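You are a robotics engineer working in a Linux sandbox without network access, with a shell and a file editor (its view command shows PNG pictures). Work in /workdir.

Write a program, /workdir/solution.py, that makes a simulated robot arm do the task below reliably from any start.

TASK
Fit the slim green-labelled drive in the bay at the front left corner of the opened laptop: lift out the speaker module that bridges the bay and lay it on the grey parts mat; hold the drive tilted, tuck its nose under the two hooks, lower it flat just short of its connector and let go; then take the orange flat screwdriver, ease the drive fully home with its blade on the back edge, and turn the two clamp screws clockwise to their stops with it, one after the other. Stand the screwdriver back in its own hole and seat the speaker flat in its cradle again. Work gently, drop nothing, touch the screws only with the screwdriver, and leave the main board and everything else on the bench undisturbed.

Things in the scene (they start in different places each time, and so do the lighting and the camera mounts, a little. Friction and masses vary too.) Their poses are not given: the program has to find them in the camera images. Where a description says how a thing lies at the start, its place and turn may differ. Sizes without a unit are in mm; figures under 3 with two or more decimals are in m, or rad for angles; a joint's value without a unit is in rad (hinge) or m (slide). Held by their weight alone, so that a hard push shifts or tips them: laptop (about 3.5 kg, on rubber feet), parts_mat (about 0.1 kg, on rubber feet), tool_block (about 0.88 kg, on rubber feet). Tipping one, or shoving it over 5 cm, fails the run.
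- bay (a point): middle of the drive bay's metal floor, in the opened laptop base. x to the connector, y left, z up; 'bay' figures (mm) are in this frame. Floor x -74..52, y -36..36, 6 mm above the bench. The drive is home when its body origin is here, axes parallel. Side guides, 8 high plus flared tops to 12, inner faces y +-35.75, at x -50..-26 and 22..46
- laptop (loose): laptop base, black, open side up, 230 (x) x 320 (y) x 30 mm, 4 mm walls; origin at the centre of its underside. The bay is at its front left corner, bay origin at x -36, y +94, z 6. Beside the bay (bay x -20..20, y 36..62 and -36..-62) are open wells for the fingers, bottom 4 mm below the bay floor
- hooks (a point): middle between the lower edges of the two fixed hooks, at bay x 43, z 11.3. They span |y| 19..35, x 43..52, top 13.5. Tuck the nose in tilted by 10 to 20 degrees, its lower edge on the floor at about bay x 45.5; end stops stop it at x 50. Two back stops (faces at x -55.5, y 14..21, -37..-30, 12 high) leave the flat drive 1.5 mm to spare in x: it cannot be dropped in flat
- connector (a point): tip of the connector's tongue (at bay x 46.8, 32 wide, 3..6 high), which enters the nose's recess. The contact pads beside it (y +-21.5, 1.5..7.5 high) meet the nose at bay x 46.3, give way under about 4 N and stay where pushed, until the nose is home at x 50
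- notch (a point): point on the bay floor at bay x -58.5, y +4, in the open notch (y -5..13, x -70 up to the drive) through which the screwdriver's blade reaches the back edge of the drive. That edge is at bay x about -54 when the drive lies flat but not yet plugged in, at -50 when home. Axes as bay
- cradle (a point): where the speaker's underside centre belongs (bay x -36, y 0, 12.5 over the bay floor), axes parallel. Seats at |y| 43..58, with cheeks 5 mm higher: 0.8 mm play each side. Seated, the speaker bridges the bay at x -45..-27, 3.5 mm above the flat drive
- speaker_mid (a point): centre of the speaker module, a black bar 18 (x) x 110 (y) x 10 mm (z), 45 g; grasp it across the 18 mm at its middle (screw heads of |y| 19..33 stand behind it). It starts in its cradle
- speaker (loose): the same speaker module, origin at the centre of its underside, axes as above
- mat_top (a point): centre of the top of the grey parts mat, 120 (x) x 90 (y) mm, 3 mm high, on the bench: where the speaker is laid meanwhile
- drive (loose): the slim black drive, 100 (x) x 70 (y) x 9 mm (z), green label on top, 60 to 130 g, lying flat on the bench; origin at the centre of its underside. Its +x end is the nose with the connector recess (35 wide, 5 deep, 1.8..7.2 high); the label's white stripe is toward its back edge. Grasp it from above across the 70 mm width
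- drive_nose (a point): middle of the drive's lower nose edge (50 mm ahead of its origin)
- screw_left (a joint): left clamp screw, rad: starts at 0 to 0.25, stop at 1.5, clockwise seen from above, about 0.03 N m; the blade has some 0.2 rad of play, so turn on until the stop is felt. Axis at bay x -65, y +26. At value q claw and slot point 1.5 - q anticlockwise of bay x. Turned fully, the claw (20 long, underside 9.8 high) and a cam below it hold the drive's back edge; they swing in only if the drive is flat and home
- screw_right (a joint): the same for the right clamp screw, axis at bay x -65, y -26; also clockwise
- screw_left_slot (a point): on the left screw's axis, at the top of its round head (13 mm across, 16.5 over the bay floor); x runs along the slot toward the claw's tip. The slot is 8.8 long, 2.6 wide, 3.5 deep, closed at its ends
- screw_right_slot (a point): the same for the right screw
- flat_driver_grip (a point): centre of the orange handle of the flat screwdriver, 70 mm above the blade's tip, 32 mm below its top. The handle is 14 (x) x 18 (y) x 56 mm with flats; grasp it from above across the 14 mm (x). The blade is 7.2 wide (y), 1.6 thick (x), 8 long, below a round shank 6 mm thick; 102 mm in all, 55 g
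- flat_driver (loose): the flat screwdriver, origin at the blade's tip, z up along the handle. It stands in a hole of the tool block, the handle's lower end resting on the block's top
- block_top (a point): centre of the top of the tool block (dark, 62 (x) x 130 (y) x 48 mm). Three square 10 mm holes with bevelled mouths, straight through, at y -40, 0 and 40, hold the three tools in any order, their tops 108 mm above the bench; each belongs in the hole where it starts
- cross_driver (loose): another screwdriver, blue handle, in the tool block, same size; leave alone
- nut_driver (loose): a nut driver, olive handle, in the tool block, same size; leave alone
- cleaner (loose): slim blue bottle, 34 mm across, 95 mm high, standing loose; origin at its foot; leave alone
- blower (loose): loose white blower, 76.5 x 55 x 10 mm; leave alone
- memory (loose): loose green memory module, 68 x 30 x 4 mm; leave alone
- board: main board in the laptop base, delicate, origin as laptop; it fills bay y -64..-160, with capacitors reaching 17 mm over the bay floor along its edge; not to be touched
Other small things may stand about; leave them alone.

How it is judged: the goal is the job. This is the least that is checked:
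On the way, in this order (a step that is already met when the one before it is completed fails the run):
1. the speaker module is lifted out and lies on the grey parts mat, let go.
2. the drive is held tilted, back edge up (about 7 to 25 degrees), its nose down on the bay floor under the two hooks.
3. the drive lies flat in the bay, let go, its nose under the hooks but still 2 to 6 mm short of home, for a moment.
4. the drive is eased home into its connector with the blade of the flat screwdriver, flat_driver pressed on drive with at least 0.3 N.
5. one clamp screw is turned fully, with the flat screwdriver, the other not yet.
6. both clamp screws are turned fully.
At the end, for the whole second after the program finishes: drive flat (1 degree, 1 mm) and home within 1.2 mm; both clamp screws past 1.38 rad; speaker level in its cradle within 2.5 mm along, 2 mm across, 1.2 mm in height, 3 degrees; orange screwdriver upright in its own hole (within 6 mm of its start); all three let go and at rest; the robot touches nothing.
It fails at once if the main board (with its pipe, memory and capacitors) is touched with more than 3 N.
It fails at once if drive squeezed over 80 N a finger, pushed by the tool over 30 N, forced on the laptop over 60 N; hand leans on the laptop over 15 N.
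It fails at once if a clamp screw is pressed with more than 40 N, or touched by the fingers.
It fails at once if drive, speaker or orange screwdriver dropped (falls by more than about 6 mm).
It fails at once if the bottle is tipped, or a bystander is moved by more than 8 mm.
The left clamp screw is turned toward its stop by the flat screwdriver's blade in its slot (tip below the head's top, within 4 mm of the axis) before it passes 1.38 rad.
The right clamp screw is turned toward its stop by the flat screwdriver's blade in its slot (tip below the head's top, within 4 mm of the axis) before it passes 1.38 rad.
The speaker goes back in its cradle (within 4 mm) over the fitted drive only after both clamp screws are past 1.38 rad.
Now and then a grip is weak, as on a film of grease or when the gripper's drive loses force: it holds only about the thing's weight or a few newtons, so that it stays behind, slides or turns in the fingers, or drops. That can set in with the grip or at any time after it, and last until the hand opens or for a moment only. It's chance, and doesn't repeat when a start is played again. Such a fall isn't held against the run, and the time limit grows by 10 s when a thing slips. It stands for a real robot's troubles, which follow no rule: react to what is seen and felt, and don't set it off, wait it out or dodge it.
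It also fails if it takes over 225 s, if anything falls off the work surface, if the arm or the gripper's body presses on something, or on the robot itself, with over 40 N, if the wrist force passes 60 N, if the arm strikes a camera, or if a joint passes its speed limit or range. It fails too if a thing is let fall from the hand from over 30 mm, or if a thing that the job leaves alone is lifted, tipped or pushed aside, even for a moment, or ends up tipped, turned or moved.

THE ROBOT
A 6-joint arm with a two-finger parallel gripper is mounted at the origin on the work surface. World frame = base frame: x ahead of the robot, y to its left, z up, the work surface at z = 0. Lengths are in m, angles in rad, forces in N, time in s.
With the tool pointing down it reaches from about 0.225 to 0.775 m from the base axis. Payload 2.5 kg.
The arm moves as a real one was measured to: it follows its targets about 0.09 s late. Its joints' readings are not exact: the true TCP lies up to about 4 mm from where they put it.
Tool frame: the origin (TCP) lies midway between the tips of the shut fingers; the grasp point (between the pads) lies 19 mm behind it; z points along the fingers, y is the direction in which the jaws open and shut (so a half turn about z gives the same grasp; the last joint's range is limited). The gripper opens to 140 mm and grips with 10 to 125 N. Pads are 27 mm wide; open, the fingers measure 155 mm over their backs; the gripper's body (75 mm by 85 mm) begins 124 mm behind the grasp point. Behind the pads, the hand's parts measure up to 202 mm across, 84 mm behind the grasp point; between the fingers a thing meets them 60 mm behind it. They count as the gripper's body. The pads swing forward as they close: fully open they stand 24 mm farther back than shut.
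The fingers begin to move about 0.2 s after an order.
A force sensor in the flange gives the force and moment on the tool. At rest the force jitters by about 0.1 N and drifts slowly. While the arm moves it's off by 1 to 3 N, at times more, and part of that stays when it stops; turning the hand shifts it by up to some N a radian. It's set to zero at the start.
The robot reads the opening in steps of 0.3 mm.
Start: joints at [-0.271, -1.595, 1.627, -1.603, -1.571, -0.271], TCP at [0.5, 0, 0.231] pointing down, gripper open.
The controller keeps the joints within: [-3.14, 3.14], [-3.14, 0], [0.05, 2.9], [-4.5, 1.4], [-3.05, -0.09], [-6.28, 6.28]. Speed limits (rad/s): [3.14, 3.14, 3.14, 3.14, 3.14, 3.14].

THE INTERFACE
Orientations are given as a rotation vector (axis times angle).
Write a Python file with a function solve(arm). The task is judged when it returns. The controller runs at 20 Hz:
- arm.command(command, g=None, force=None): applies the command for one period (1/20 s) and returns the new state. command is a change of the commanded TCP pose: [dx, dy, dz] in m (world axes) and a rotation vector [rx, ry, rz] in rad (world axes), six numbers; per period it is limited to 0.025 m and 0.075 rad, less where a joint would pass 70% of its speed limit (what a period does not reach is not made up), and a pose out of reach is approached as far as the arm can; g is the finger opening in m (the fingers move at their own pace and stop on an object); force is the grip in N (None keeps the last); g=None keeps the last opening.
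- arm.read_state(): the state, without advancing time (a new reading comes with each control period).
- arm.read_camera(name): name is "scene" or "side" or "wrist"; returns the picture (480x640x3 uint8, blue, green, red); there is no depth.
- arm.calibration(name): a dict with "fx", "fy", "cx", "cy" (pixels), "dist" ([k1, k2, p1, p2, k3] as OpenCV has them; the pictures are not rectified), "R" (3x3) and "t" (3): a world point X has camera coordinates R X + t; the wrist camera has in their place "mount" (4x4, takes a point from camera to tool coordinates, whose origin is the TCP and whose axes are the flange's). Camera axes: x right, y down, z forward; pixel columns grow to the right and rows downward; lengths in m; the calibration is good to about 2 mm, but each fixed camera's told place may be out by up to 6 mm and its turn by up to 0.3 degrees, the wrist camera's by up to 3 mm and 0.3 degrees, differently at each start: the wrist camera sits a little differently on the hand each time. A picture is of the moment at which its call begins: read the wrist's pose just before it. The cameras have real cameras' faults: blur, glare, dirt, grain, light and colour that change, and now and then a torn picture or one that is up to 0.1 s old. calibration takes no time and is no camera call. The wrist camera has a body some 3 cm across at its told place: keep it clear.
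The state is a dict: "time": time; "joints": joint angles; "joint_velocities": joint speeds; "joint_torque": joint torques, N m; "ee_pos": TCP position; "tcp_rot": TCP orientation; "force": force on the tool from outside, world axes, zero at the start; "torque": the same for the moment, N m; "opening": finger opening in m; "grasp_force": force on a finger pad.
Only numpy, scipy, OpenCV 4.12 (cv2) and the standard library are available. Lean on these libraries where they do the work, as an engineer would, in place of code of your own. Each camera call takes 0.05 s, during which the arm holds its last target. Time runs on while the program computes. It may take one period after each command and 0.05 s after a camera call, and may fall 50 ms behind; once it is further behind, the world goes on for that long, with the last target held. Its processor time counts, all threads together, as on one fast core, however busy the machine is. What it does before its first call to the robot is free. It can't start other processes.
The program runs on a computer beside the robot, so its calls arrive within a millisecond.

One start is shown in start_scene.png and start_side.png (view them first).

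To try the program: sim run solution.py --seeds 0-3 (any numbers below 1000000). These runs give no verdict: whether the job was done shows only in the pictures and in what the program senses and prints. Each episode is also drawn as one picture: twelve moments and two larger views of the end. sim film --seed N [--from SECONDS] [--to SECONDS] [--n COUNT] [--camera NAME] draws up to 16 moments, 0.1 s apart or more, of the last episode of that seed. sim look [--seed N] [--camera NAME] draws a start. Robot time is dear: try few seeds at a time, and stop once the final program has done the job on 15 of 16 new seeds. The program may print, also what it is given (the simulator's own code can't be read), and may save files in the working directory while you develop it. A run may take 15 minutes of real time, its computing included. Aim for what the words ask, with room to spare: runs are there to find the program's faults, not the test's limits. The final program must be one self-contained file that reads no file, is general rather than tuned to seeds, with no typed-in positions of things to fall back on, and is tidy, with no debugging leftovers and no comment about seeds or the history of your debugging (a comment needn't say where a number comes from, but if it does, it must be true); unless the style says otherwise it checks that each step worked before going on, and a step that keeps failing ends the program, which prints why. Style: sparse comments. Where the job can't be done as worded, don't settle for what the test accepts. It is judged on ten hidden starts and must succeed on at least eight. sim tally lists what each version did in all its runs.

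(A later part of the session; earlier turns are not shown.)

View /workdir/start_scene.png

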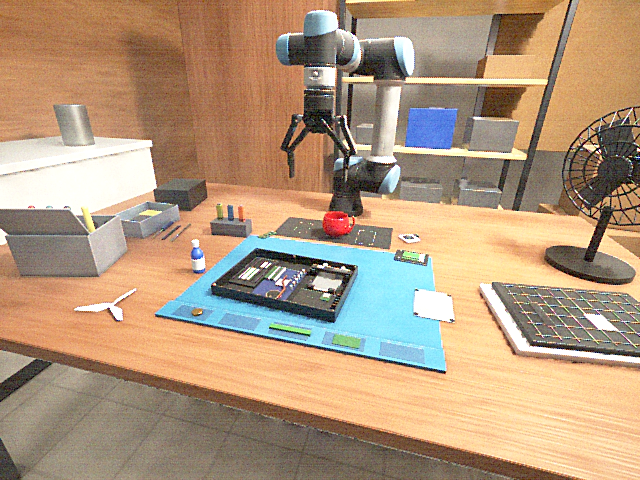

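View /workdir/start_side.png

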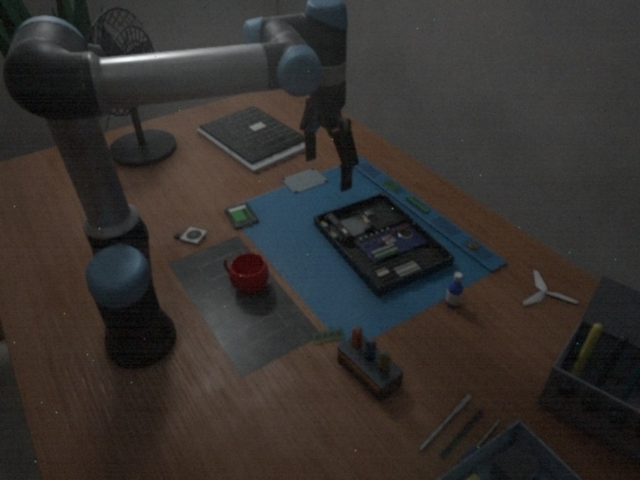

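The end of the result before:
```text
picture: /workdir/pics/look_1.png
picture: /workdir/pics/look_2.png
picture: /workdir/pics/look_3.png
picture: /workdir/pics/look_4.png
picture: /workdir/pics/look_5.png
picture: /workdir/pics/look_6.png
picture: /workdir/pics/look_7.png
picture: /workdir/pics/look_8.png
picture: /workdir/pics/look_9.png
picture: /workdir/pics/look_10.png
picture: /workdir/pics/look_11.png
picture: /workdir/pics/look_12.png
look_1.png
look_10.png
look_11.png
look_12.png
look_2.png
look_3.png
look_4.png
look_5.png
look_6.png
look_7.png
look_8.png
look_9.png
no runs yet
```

```bash
cd /workdir; python3 -c "
import cv2,numpy as np
im=[cv2.imread(f'pics/look_{i}.png') for i in range(1,13)]
print([i.shape for i in im])
cv2.imwrite('m.png',np.vstack([np.hstack(im[3*i:3*i+3]) for i in range(4)]))"
```

View /workdir/m.png

```text
[(480, 640, 3), (480, 640, 3), (480, 640, 3), (480, 640, 3), (480, 640, 3), (480, 640, 3), (480, 640, 3), (480, 640, 3), (480, 640, 3), (480, 640, 3), (480, 640, 3), (480, 640, 3)]
```

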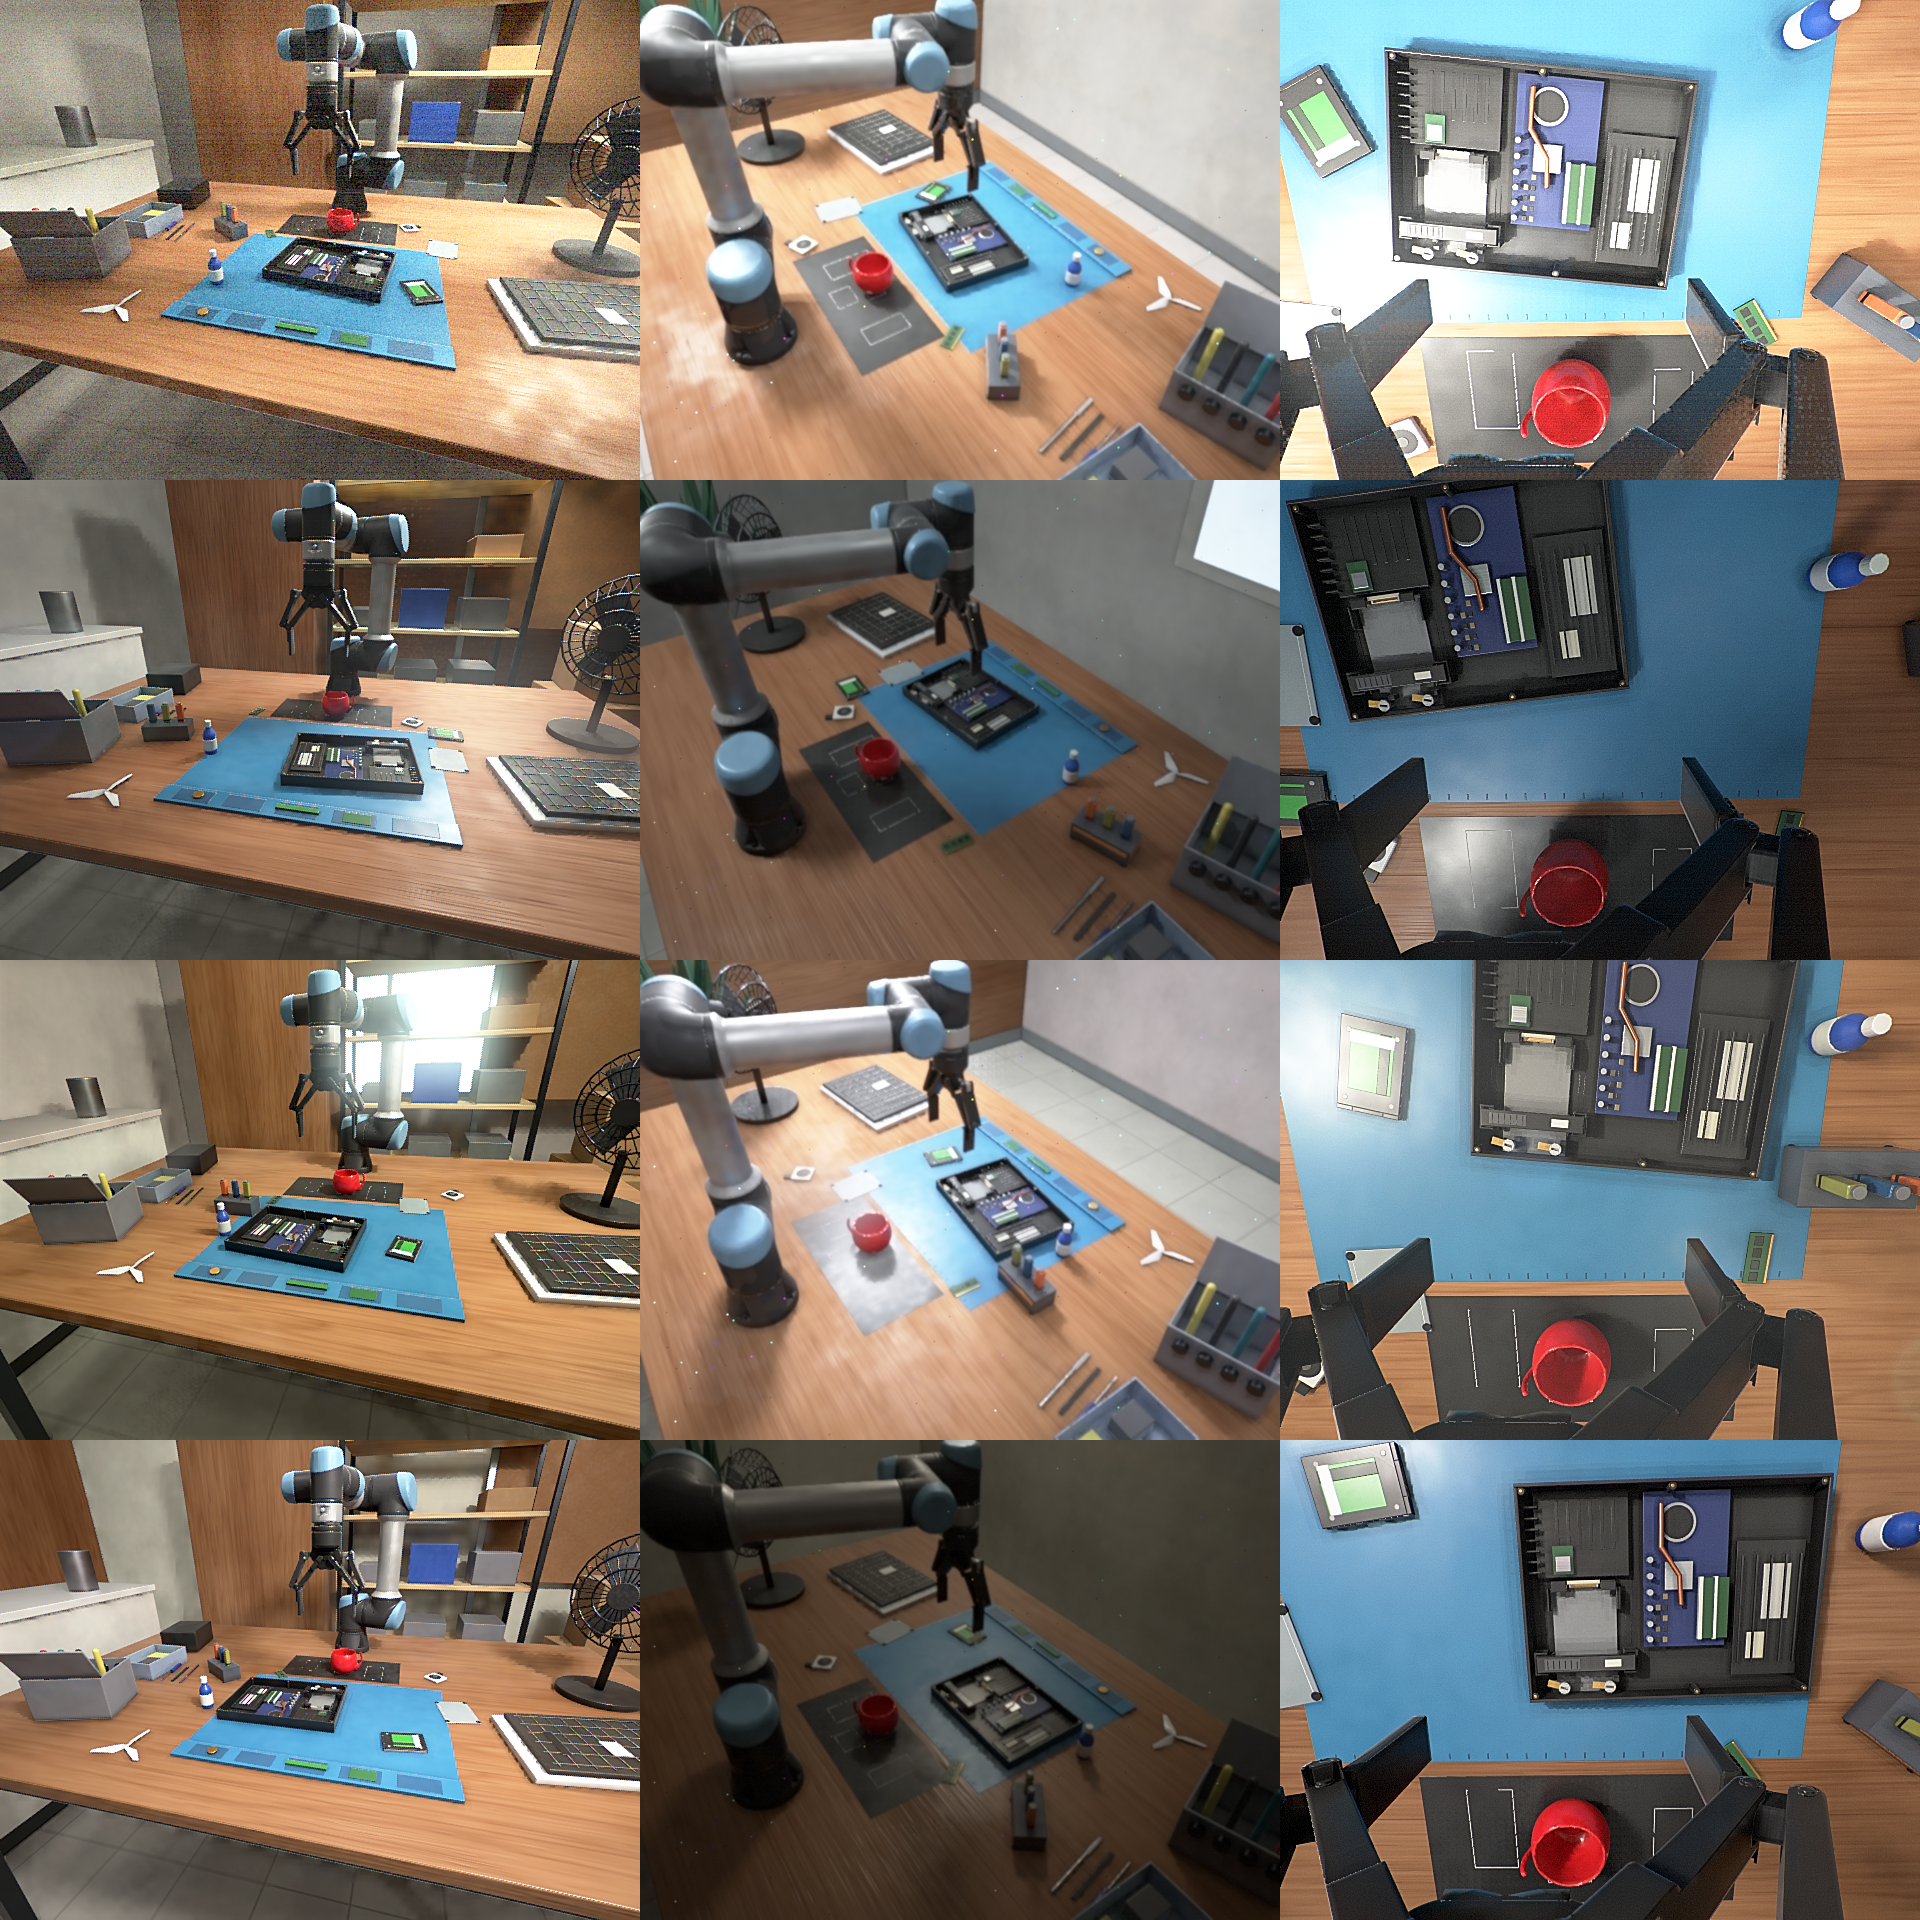

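```bash
mkdir -p /workdir/dev /workdir/data; cd /workdir; cat > dev/p0.py <<'E'
import numpy as np, cv2, pickle, time, os, sys
from scipy.spatial.transform import Rotation as Ro
def solve(arm):
    np.set_printoptions(precision=4,suppress=True)
    print(os.getcwd(), sys.argv, {k:v for k,v in os.environ.items()} if 0 else '')
    print(arm.read_state())
    for n in ['scene','side','wrist']: print(n,arm.calibration(n))
    s=arm.read_state()
    P=np.array(s['ee_pos']); R=Ro.from_rotvec(s['tcp_rot'])
    print(R.as_matrix())
    shots=[]
    def go(p,r,g=None,T=None):
        nonlocal P,R
        p=np.array(p); dr=(r*R.inv()).as_rotvec()
        n=int(max(np.linalg.norm(p-P)/0.012,np.linalg.norm(dr)/0.04,6))
        u=np.linspace(0,1,n+1); u=u*u*(3-2*u)
        for d in np.diff(u): s=arm.command(np.r_[(p-P)*d,dr*d],g=g)
        for i in range(10):
            s=arm.command(np.zeros(6)); 
            if i in(1,3,5,9): print('  ',i,(np.array(s['ee_pos'])-p)*1000, np.array(s['force']))
        P,R=p,r
        s=arm.read_state(); im=arm.read_camera('wrist'); shots.append((s,im))
        print(s['time'],s['ee_pos'],s['force'],s['torque'],s['opening'])
    R0=R
    go(P,R)
    go([.45,.2,.25],R0)
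    go([.45,-.25,.25],R0)
    go([.5,.08,.12],R0)
    go([.45,.08,.07],R0)
    go([.45,.08,.07],R0,g=0.07)
    go([.45,.08,.07],R0,g=0.014)
    go([.45,.08,.07],Ro.from_rotvec([0,0,np.pi/2])*R0,g=0.014)
    pickle.dump((arm.calibration('wrist'),shots),open('data/p0.pkl','wb'))
E
time sim run dev/p0.py --seeds 0; python3 -c "
import pickle,cv2,numpy as np
c,s=pickle.load(open('data/p0.pkl','rb'))
im=[i for _,i in s]
cv2.imwrite('m.png',np.vstack([np.hstack(im[2*i:2*i+2]) for i in range(4)]))"
```

View /workdir/m.png

```text
seed 0: ran (13.0 s)
  peaks (forces smoothed over 0.04 s; joint_speed as a share of its limit): {'wrist_N': 3.04, 'joint_speed': 0.38}
  printed:
    /workdir ['-c', '4', 'dev/p0.py'] 
    {'time': 0.0, 'joints': array([-0.2713, -1.5945,  1.6272, -1.6035, -1.5708, -0.2713]), 'joint_velocities': array([ 0.0012, -0.0009, -0.003 , -0.0009, -0.0029,  0.    ]), 'joint_torque': array([  0.0195, -22.4145, -23.697 ,  -2.6564,  -0.0014,   0.0096]), 'ee_pos': array([0.5   , 0.    , 0.2312]), 'tcp_rot': array([3.1416, 0.    , 0.    ]), 'force': array([0., 0., 0.]), 'torque': array([-0.0001, -0.0012,  0.0008]), 'grasp_force': 0.0, 'opening': 0.139887}
    scene {'fx': 328.79999999999995, 'fy': 328.79999999999995, 'cx': 319.5, 'cy': 239.5, 'dist': array([-0.0076,  0.0103,  0.    ,  0.    ,  0.    ]), 'R': array([[-0.2462,  0.9692,  0.0078],
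           [ 0.3964,  0.108 , -0.9117],
           [-0.8845, -0.2214, -0.4108]]), 't': array([ 0.1259, -0.1297,  1.4243])}
    side {'fx': 535.28, 'fy': 535.28, 'cx': 319.5, 'cy': 239.5, 'dist': array([0., 0., 0., 0., 0.]), 'R': array([[ 0.8382, -0.5453,  0.0064],
           [-0.3403, -0.5323, -0.7751],
           [ 0.4261,  0.6476, -0.6317]]), 't': array([-0.4297,  0.2139,  1.1727])}
    wrist {'fx': 390.76, 'fy': 390.24, 'cx': 317.52, 'cy': 240.43, 'dist': array([-0.0522,  0.0589,  0.0002,  0.0008, -0.0194]), 'mount': array([[-0.0004, -0.9683, -0.2496,  0.0844],
           [ 1.    , -0.0006,  0.0008,  0.022 ],
           [-0.0009, -0.2496,  0.9683, -0.2242],
           [ 0.    ,  0.    ,  0.    ,  1.    ]])}
    [[ 1.  0.  0.]
     [ 0. -1. -0.]
     [ 0.  0. -1.]]
       1 [0. 0. 0.] [0.0886 0.1092 0.097 ]
       3 [0. 0. 0.] [ 0.0147 -0.1056  0.0004]
       5 [0. 0. 0.] [-0.0183 -0.2111  0.0451]
       9 [0. 0. 0.] [-0.2106  0.075   0.3403]
    0.8 [0.5    0.     0.2312] [-0.2106  0.075   0.3403] [-0.0305 -0.0029  0.0099] 0.139887
       1 [ 0.1486 -0.6197 -0.0123] [-0.1086  0.4961 -0.3078]
       3 [-0.021   0.0323 -0.0024] [ 0.2944  0.1564 -0.3933]
       5 [-0.0112  0.0238  0.0005] [ 0.2239 -0.2783 -0.2207]
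       9 [-0.0016  0.0022  0.0005] [ 0.0406  0.0197 -0.6078]
    2.2 [0.45 0.2  0.25] [ 0.0406  0.0197 -0.6078] [-0.0116 -0.0146  0.0034] 0.139887
       1 [-0.0509  0.2906 -0.1139] [-0.176   0.388  -0.0821]
       3 [-0.021  -0.0145 -0.0555] [ 0.1443  0.5514 -0.2239]
       5 [-0.0056 -0.0128 -0.014 ] [-0.1885  0.5826 -0.2873]
       9 [-0.0011 -0.0006 -0.0021] [ 0.1572  0.6555 -0.4951]
    4.6 [ 0.45 -0.25  0.25] [ 0.1572  0.6555 -0.4951] [0.0143 0.0074 0.0154] 0.139887
       1 [-0.1904 -0.3436  0.0986] [ 0.2345  0.229  -0.0773]
       3 [-0.0421  0.0277 -0.0287] [-0.0817 -0.2518 -0.2731]
       5 [-0.0082  0.0199 -0.0146] [-0.0081 -0.3723 -0.2848]
       9 [-0.0002  0.0013 -0.0017] [ 0.1151 -0.3008 -0.1154]
    6.6 [0.5  0.08 0.12] [ 0.1151 -0.3008 -0.1154] [-0.0098 -0.0105 -0.0044] 0.139887
       1 [0.7238 0.1262 1.0168] [-1.2026 -0.2135 -0.7788]
       3 [0.0256 0.024  0.1319] [-0.4044  0.4083  0.1251]
       5 [-0.0026  0.0011  0.0244] [-0.1529  0.4815 -0.0063]
       9 [-0.0008  0.0008  0.0007] [0.2057 0.3615 0.3086]
    7.45 [0.45 0.08 0.07] [0.2057 0.3615 0.3086] [ 0.015  -0.0102  0.0061] 0.139887
       1 [-0.001  -0.0044 -0.0046] [ 0.0167  0.6102 -0.2955]
       3 [-0.001  -0.0044 -0.0046] [0.1235 0.6867 0.0635]
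       5 [ 0.0043 -0.0051  0.0019] [0.3964 0.8915 0.2632]
       9 [-0.0008  0.0008  0.0007] [ 0.363   0.607  -0.1124]
    8.3 [0.45 0.08 0.07] [ 0.363   0.607  -0.1124] [ 0.0234 -0.0066  0.0031] 0.070092
       1 [-0.0008  0.0008  0.0007] [-0.0142  0.4805 -0.0645]
       3 [ 0.0002 -0.0046  0.0007] [0.2398 0.52   0.0432]
       5 [-0.0008  0.0008  0.0007] [-0.1009  0.6834  0.2274]
       9 [-0.0008  0.0008  0.0007] [0.0815 0.4144 0.1132]
    9.15 [0.45 0.08 0.07] [0.0815 0.4144 0.1132] [ 0.0215 -0.0217 -0.001 ] 0.013959000000000001
       1 [ 0.0007 -0.0005  0.0007] [-5.8196 -3.8    -0.3391]
       3 [ 0.0043 -0.0051  0.0019] [-6.0181 -3.6679 -0.4276]
       5 [ 0.0043 -0.0051  0.0019] [-6.1799 -3.5836 -0.35  ]
       9 [ 0.0007 -0.0005  0.0007] [-6.0518 -3.4693 -0.2692]
    11.65 [0.45 0.08 0.07] [-6.0518 -3.4693 -0.2692] [-0.1335  0.2057  0.0465] 0.013959000000000001
seed 0 drawn, picture: /workdir/pics/film_1_0.png
1 run

real	0m15.130s
user	0m0.025s
sys	0m0.004s
```

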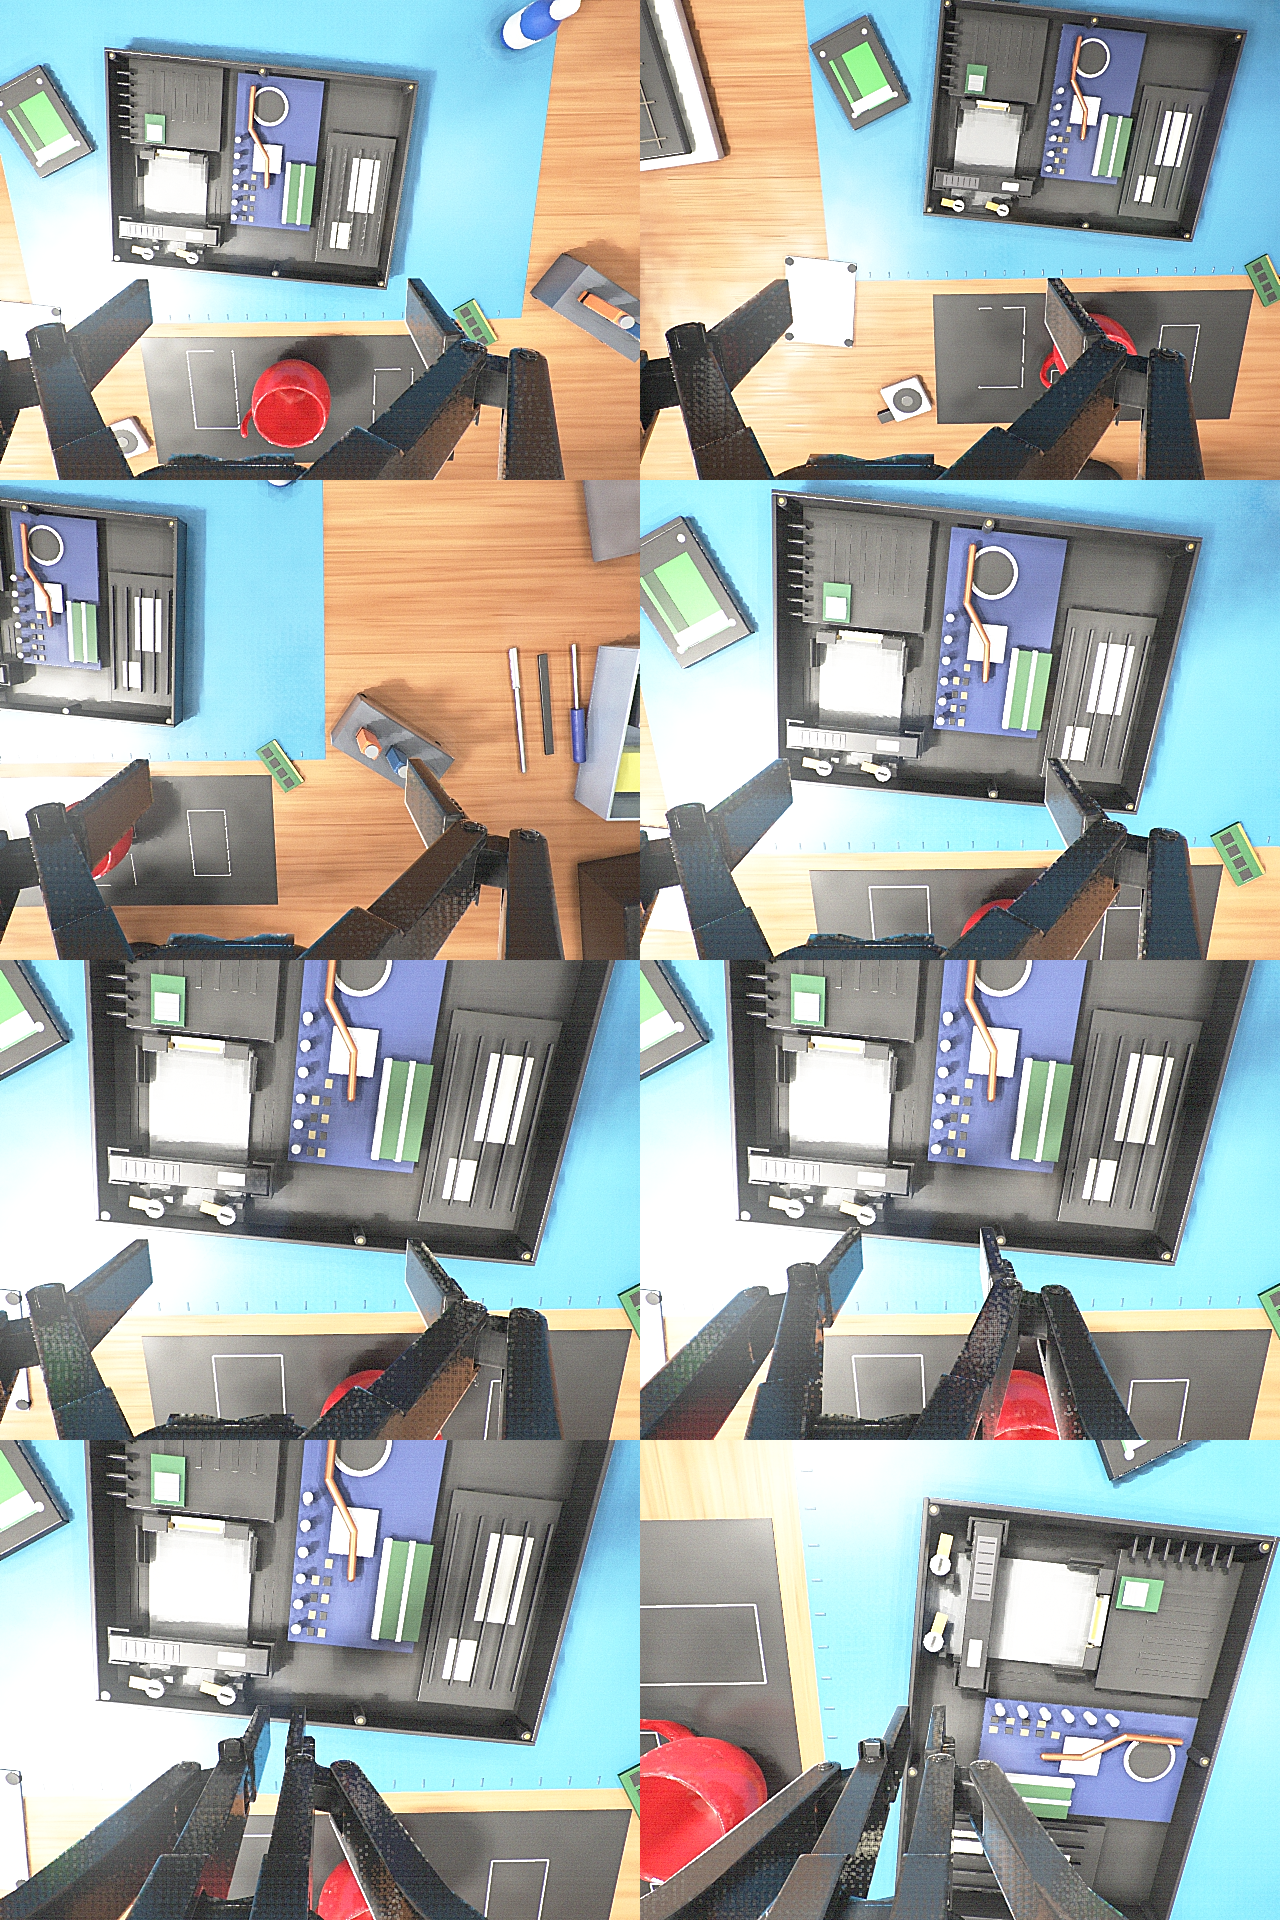

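```bash
cd /workdir; for s in $(seq 4 27); do for c in side wrist; do p=$(sim look --seed $s --camera $c | awk '{print $2}'); cp $p data/look_${c}_$s.png; done; done; for s in 0 1 2 3; do cp pics/look_$((3*s+2)).png data/look_side_$s.png;  cp pics/look_$((3*s+3)).png data/look_wrist_$s.png; done
python3 -c "
import cv2,numpy as np
im=[cv2.resize(cv2.imread(f'data/look_wrist_{i}.png'),(480,360),interpolation=cv2.INTER_AREA) for i in range(4,28)]
cv2.imwrite('m.png',np.vstack([np.hstack(im[4*i:4*i+4]) for i in range(6)]))
K=np.array([[535.28,0,319.5],[0,535.28,239.5],[0,0,1]]);R=np.array([[ 0.8382, -0.5453,  0.0064],[-0.3403, -0.5323, -0.7751],[ 0.4261,  0.6476, -0.6317]]);t=np.array([-0.4297,  0.2139,  1.1727])
A=np.array([[0,-.0025,.9],[-.0025,0,.6],[0,0,1]])
H=K@np.c_[R[:,:2],t]@A
im=[]
for i in range(4,28):
  a=cv2.warpPerspective(cv2.imread(f'data/look_side_{i}.png'),H,(480,320),flags=cv2.WARP_INVERSE_MAP|1)
  a=np.clip(a*(120/a.mean()),0,255).astype('uint8')
  for k in range(0,480,40): a[::4,k]=255
  for k in range(0,320,40): a[k,::4]=255
  im.append(a)
cv2.imwrite('m2.png',np.vstack([np.hstack(im[4*i:4*i+4]) for i in range(6)]))
"
```

View /workdir/m.png

View /workdir/m2.png

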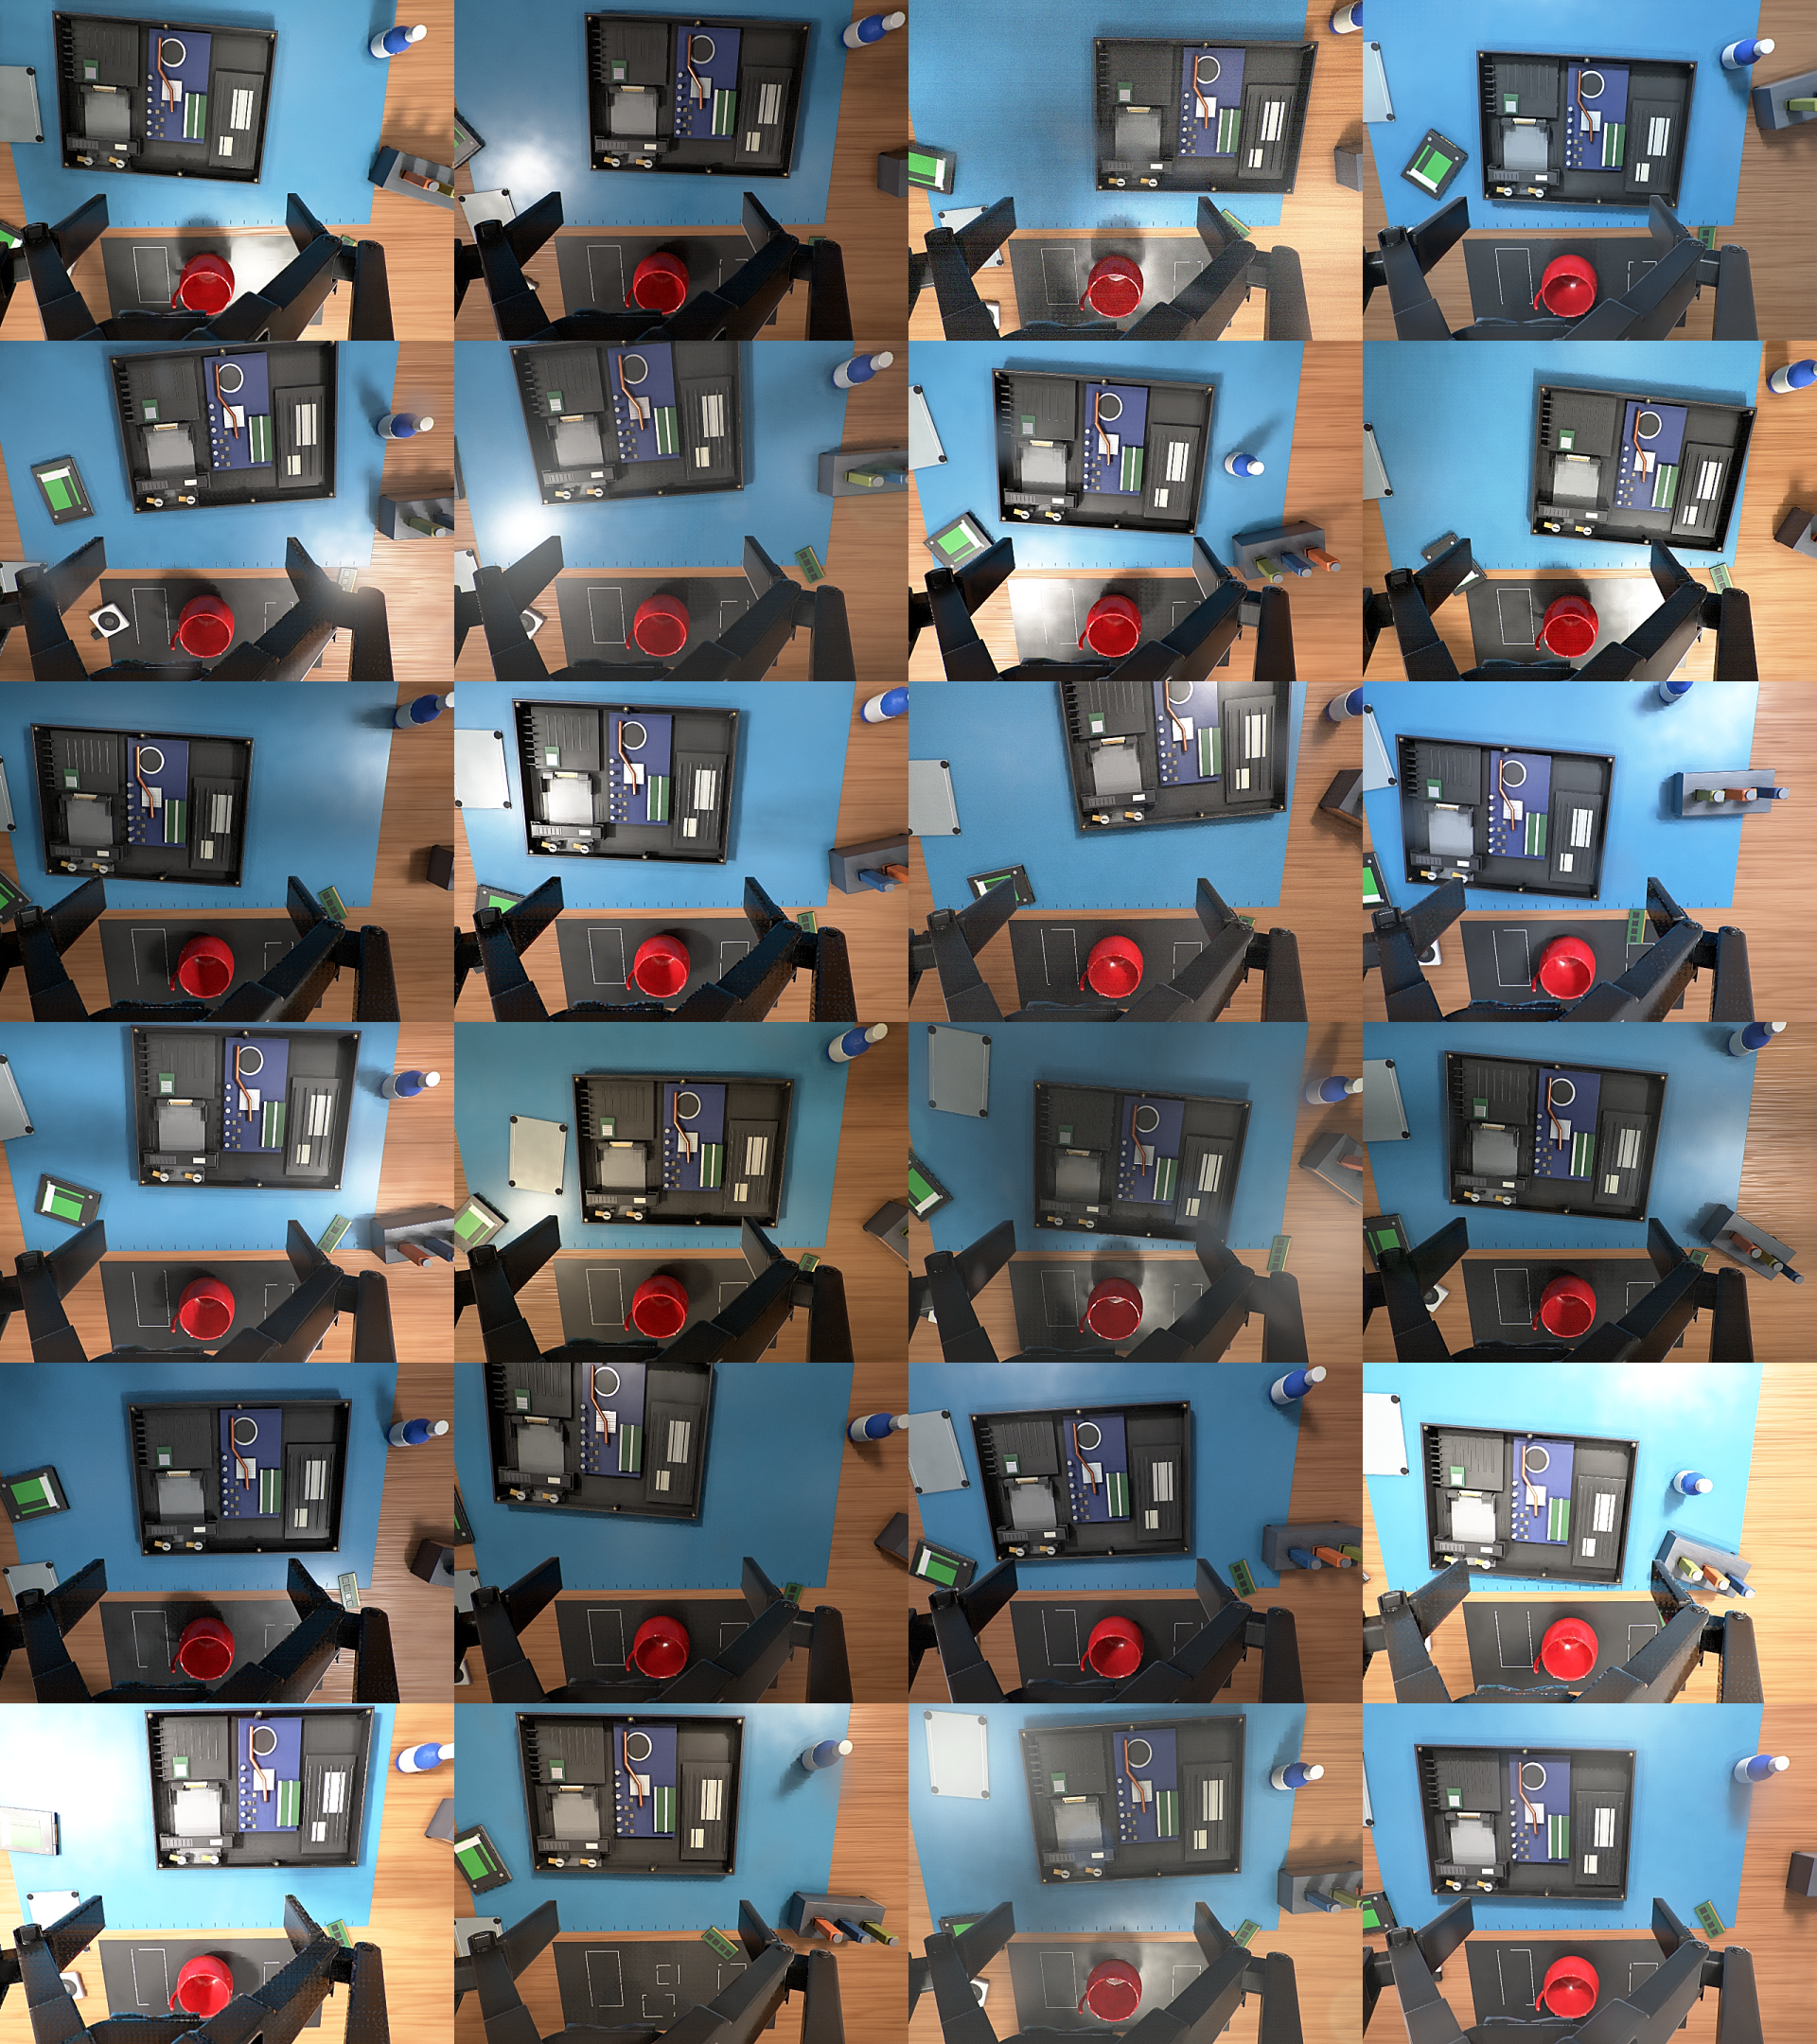

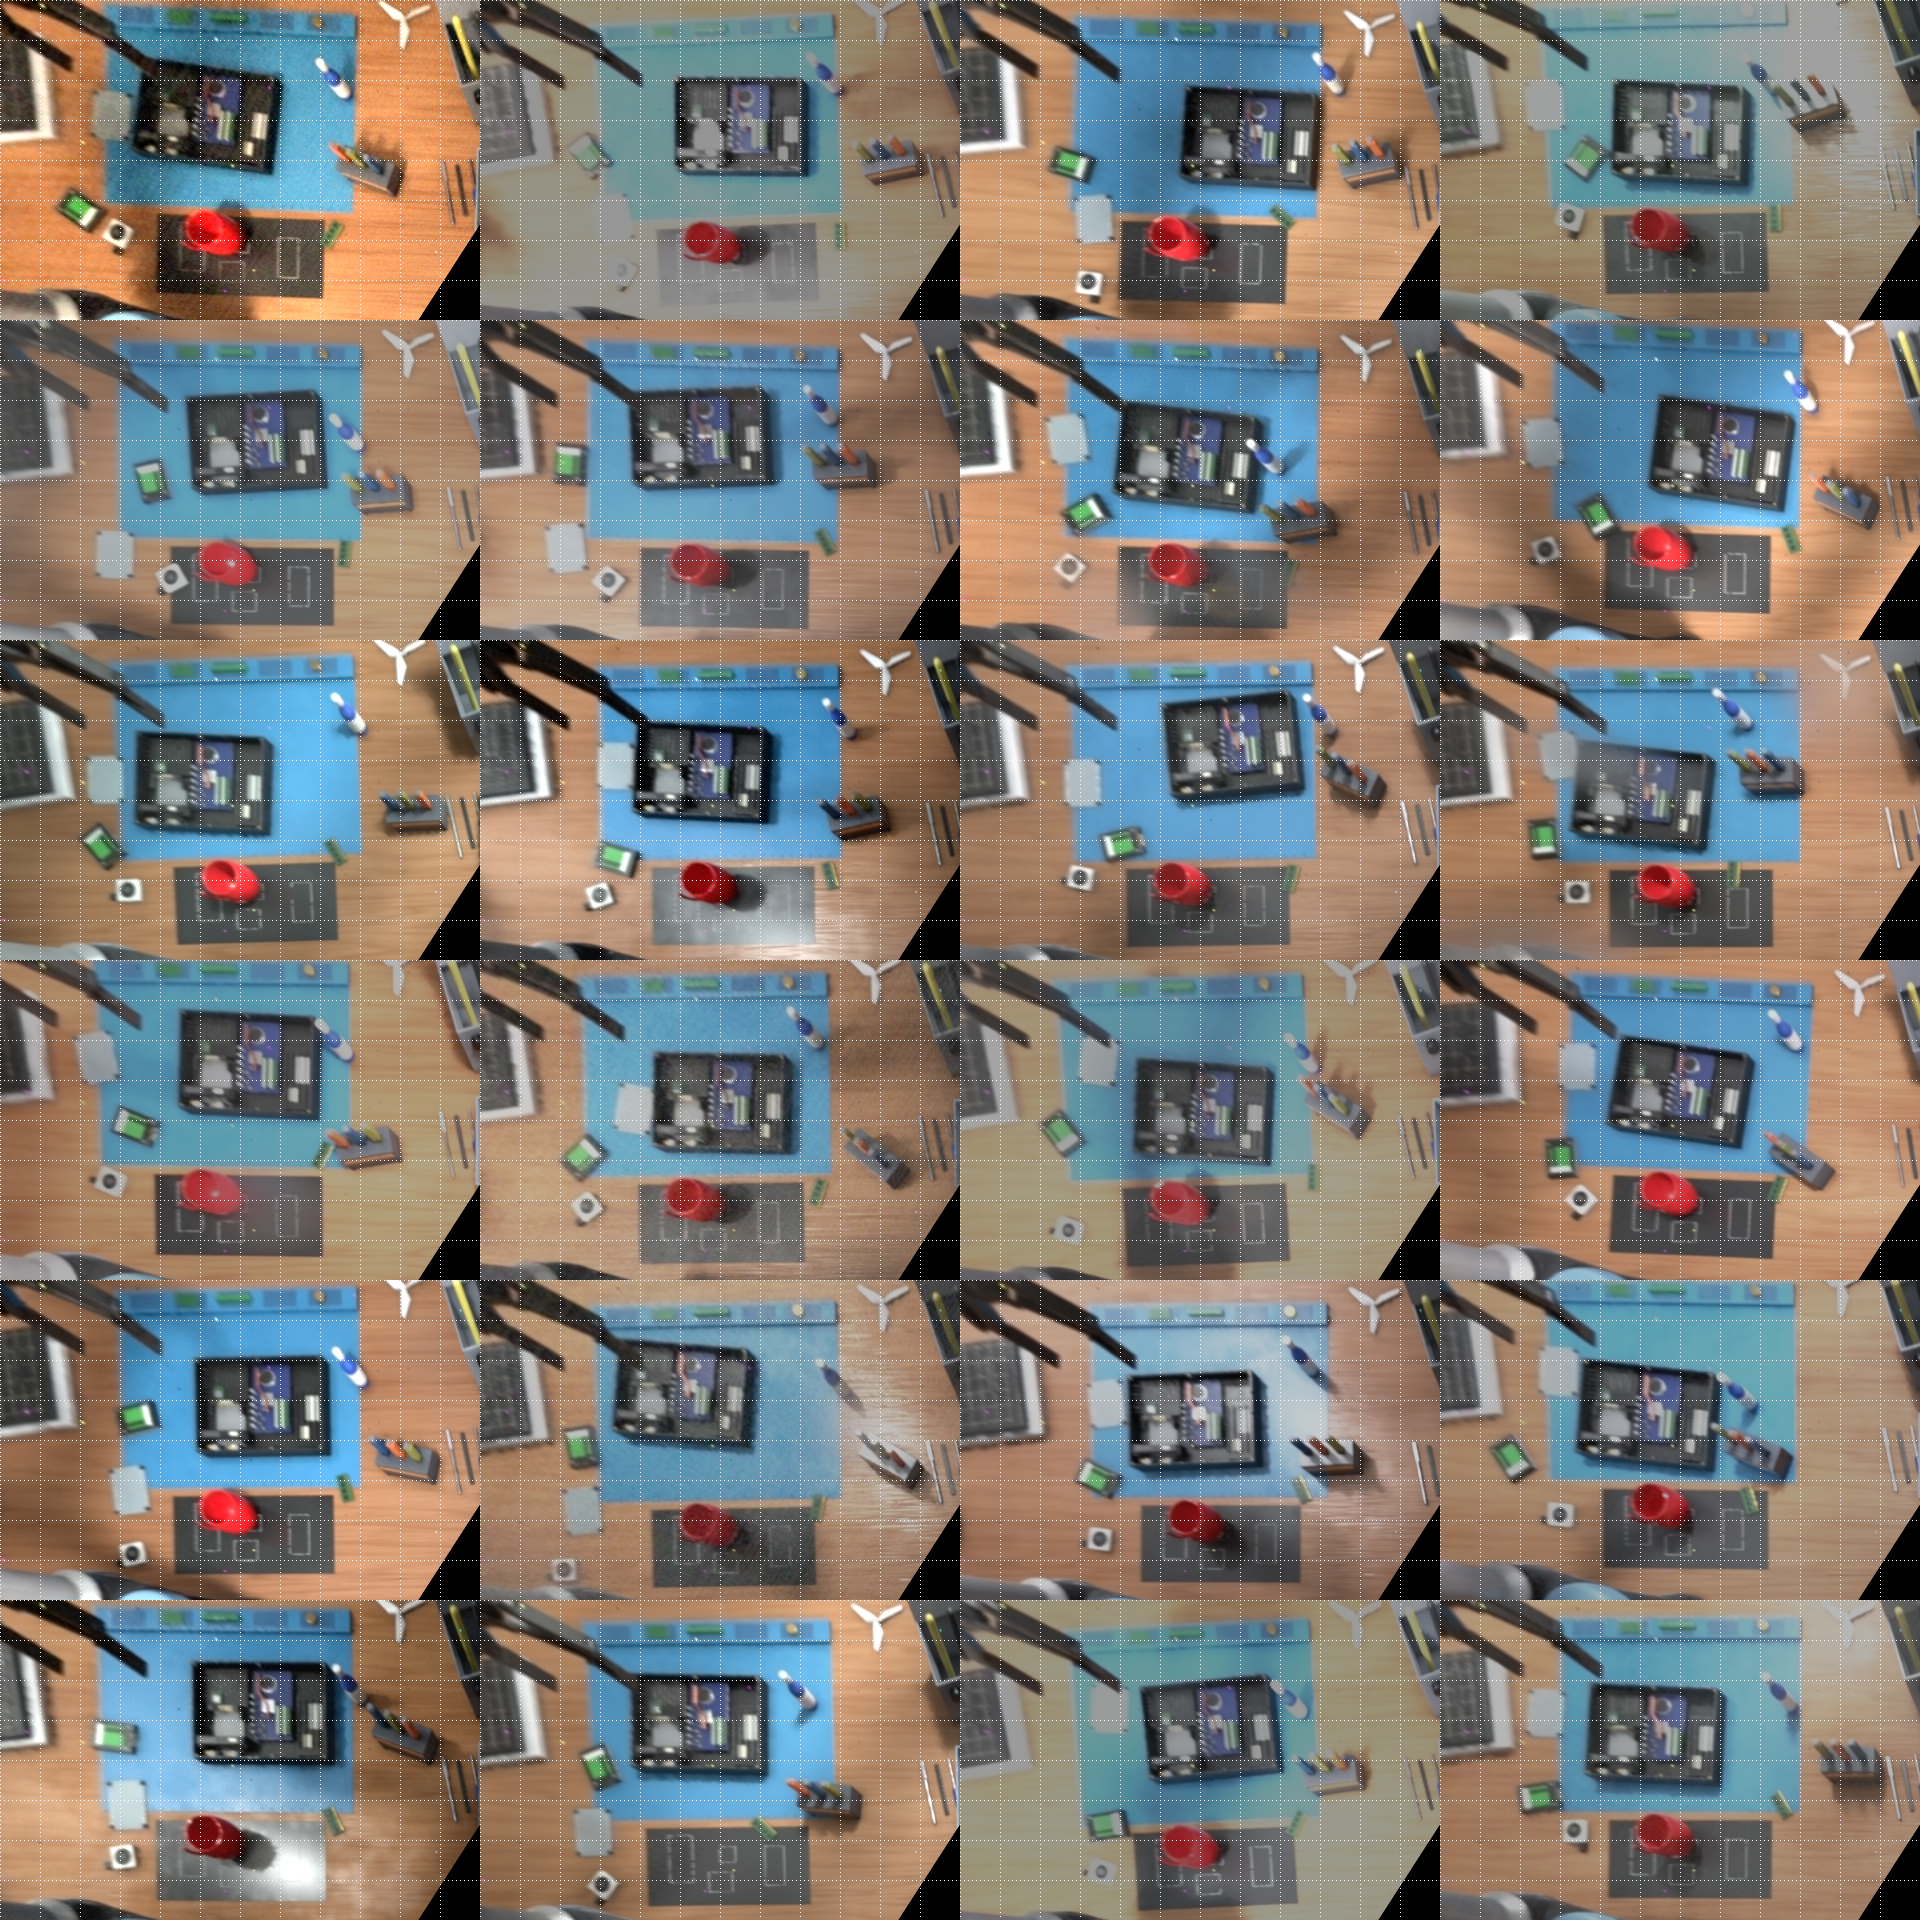

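```bash
cd /workdir; cat > dev/p1.py <<'E'
import numpy as np, cv2, pickle, time, os, sys
from scipy.spatial.transform import Rotation as Ro
def solve(arm):
    s=arm.read_state()
    P=np.array(s['ee_pos']); R=Ro.from_rotvec(s['tcp_rot'])
    shots=[]
    def go(p,yaw,g=None,n_im=3):
        nonlocal P,R
        r=Ro.from_rotvec([0,0,np.radians(yaw)])*R0
        p=np.array(p); dr=(r*R.inv()).as_rotvec()
        n=int(max(np.linalg.norm(p-P)/0.014,np.linalg.norm(dr)/0.045,6))
        u=np.linspace(0,1,n+1); u=u*u*(3-2*u)
        for d in np.diff(u): s=arm.command(np.r_[(p-P)*d,dr*d],g=g)
        for i in range(7): s=arm.command(np.zeros(6))
        P,R=p,r
        s=arm.read_state(); shots.append((s,[arm.read_camera('wrist') for _ in range(n_im)]))
    R0=R
    go(P,0)
    go([.5,-.32,.23],0)
    go([.42,-.32,.14],0)
    go([.5,.32,.23],0)
    go([.36,.32,.23],0)
    go([.38,.32,.12],0)
    go([.5,.32,.1],0)
    go([.5,.08,.12],0)
    go([.5,.08,.05],0)
    go([.56,.04,.05],0)
    go([.53,.06,.05],45)
    go([.55,.04,.05],90)
    go([.55,.06,.05],160)
    go([.55,.06,.05],20)
    go([.55,.06,.05],-80)
    pickle.dump((arm.calibration('wrist'),shots),open('data/p1_%d.pkl'%(abs(arm.calibration('wrist')['mount'][0,3])*1e7+abs(arm.calibration('scene')['t'][0])*1e7),'wb'))
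    print(arm.calibration('wrist'))
E
time sim run dev/p1.py --seeds 1-3;sim run dev/p1.py --seeds 24; ls -lt data/p1*
```

```text
seed 1: ran (23.33 s, 0.08 s of it while the program computed)
  peaks (forces smoothed over 0.04 s; joint_speed as a share of its limit): {'wrist_N': 3.96, 'joint_speed': 0.45}
  printed:
    {'fx': 390.76, 'fy': 390.24, 'cx': 317.52, 'cy': 240.43, 'dist': array([-0.05217,  0.05894,  0.00016,  0.00083, -0.01939]), 'mount': array([[-3.71042521e-04, -9.68346458e-01, -2.49609694e-01,
             8.43867817e-02],
           [ 9.99999507e-01, -5.89328244e-04,  7.99774944e-04,
             2.19886928e-02],
           [-9.21561277e-04, -2.49609274e-01,  9.68346199e-01,
            -2.24194773e-01],
           [ 0.00000000e+00,  0.00000000e+00,  0.00000000e+00,
             1.00000000e+00]])}
seed 2: ran (23.25 s)
  peaks (forces smoothed over 0.04 s; joint_speed as a share of its limit): {'wrist_N': 3.96, 'joint_speed': 0.45}
  printed:
    {'fx': 390.76, 'fy': 390.24, 'cx': 317.52, 'cy': 240.43, 'dist': array([-0.05217,  0.05894,  0.00016,  0.00083, -0.01939]), 'mount': array([[-3.71042521e-04, -9.68346458e-01, -2.49609694e-01,
             8.43848571e-02],
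           [ 9.99999507e-01, -5.89328244e-04,  7.99774944e-04,
             2.19865664e-02],
           [-9.21561277e-04, -2.49609274e-01,  9.68346199e-01,
            -2.24195781e-01],
           [ 0.00000000e+00,  0.00000000e+00,  0.00000000e+00,
             1.00000000e+00]])}
seed 3: ran (23.25 s)
  peaks (forces smoothed over 0.04 s; joint_speed as a share of its limit): {'wrist_N': 3.96, 'joint_speed': 0.45}
  printed:
    {'fx': 390.76, 'fy': 390.24, 'cx': 317.52, 'cy': 240.43, 'dist': array([-0.05217,  0.05894,  0.00016,  0.00083, -0.01939]), 'mount': array([[-3.71042521e-04, -9.68346458e-01, -2.49609694e-01,
             8.43859009e-02],
           [ 9.99999507e-01, -5.89328244e-04,  7.99774944e-04,
             2.19871550e-02],
           [-9.21561277e-04, -2.49609274e-01,  9.68346199e-01,
            -2.24194118e-01],
           [ 0.00000000e+00,  0.00000000e+00,  0.00000000e+00,
             1.00000000e+00]])}
seed 1 drawn, picture: /workdir/pics/film_4_1.png
seed 2 drawn, picture: /workdir/pics/film_4_2.png
seed 3 drawn, picture: /workdir/pics/film_4_3.png
3 run
seed 24: ran (23.25 s)
  peaks (forces smoothed over 0.04 s; joint_speed as a share of its limit): {'wrist_N': 3.96, 'joint_speed': 0.45}
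  printed:
    {'fx': 390.76, 'fy': 390.24, 'cx': 317.52, 'cy': 240.43, 'dist': array([-0.05217,  0.05894,  0.00016,  0.00083, -0.01939]), 'mount': array([[-3.71042521e-04, -9.68346458e-01, -2.49609694e-01,
             8.43877604e-02],
           [ 9.99999507e-01, -5.89328244e-04,  7.99774944e-04,
             2.19884395e-02],
           [-9.21561277e-04, -2.49609274e-01,  9.68346199e-01,
            -2.24191594e-01],
           [ 0.00000000e+00,  0.00000000e+00,  0.00000000e+00,
             1.00000000e+00]])}
seed 24 drawn, picture: /workdir/pics/film_5_24.png
1 run
-rw-r--r-- 1 agent agent 41482320 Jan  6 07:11 data/p1_2165517.pkl
-rw-r--r-- 1 agent agent 41482320 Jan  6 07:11 data/p1_2340197.pkl
-rw-r--r-- 1 agent agent 41482320 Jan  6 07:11 data/p1_2247290.pkl
-rw-r--r-- 1 agent agent 41482320 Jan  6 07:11 data/p1_1859875.pkl

real	0m32.350s
user	0m0.015s
sys	0m0.011s
```

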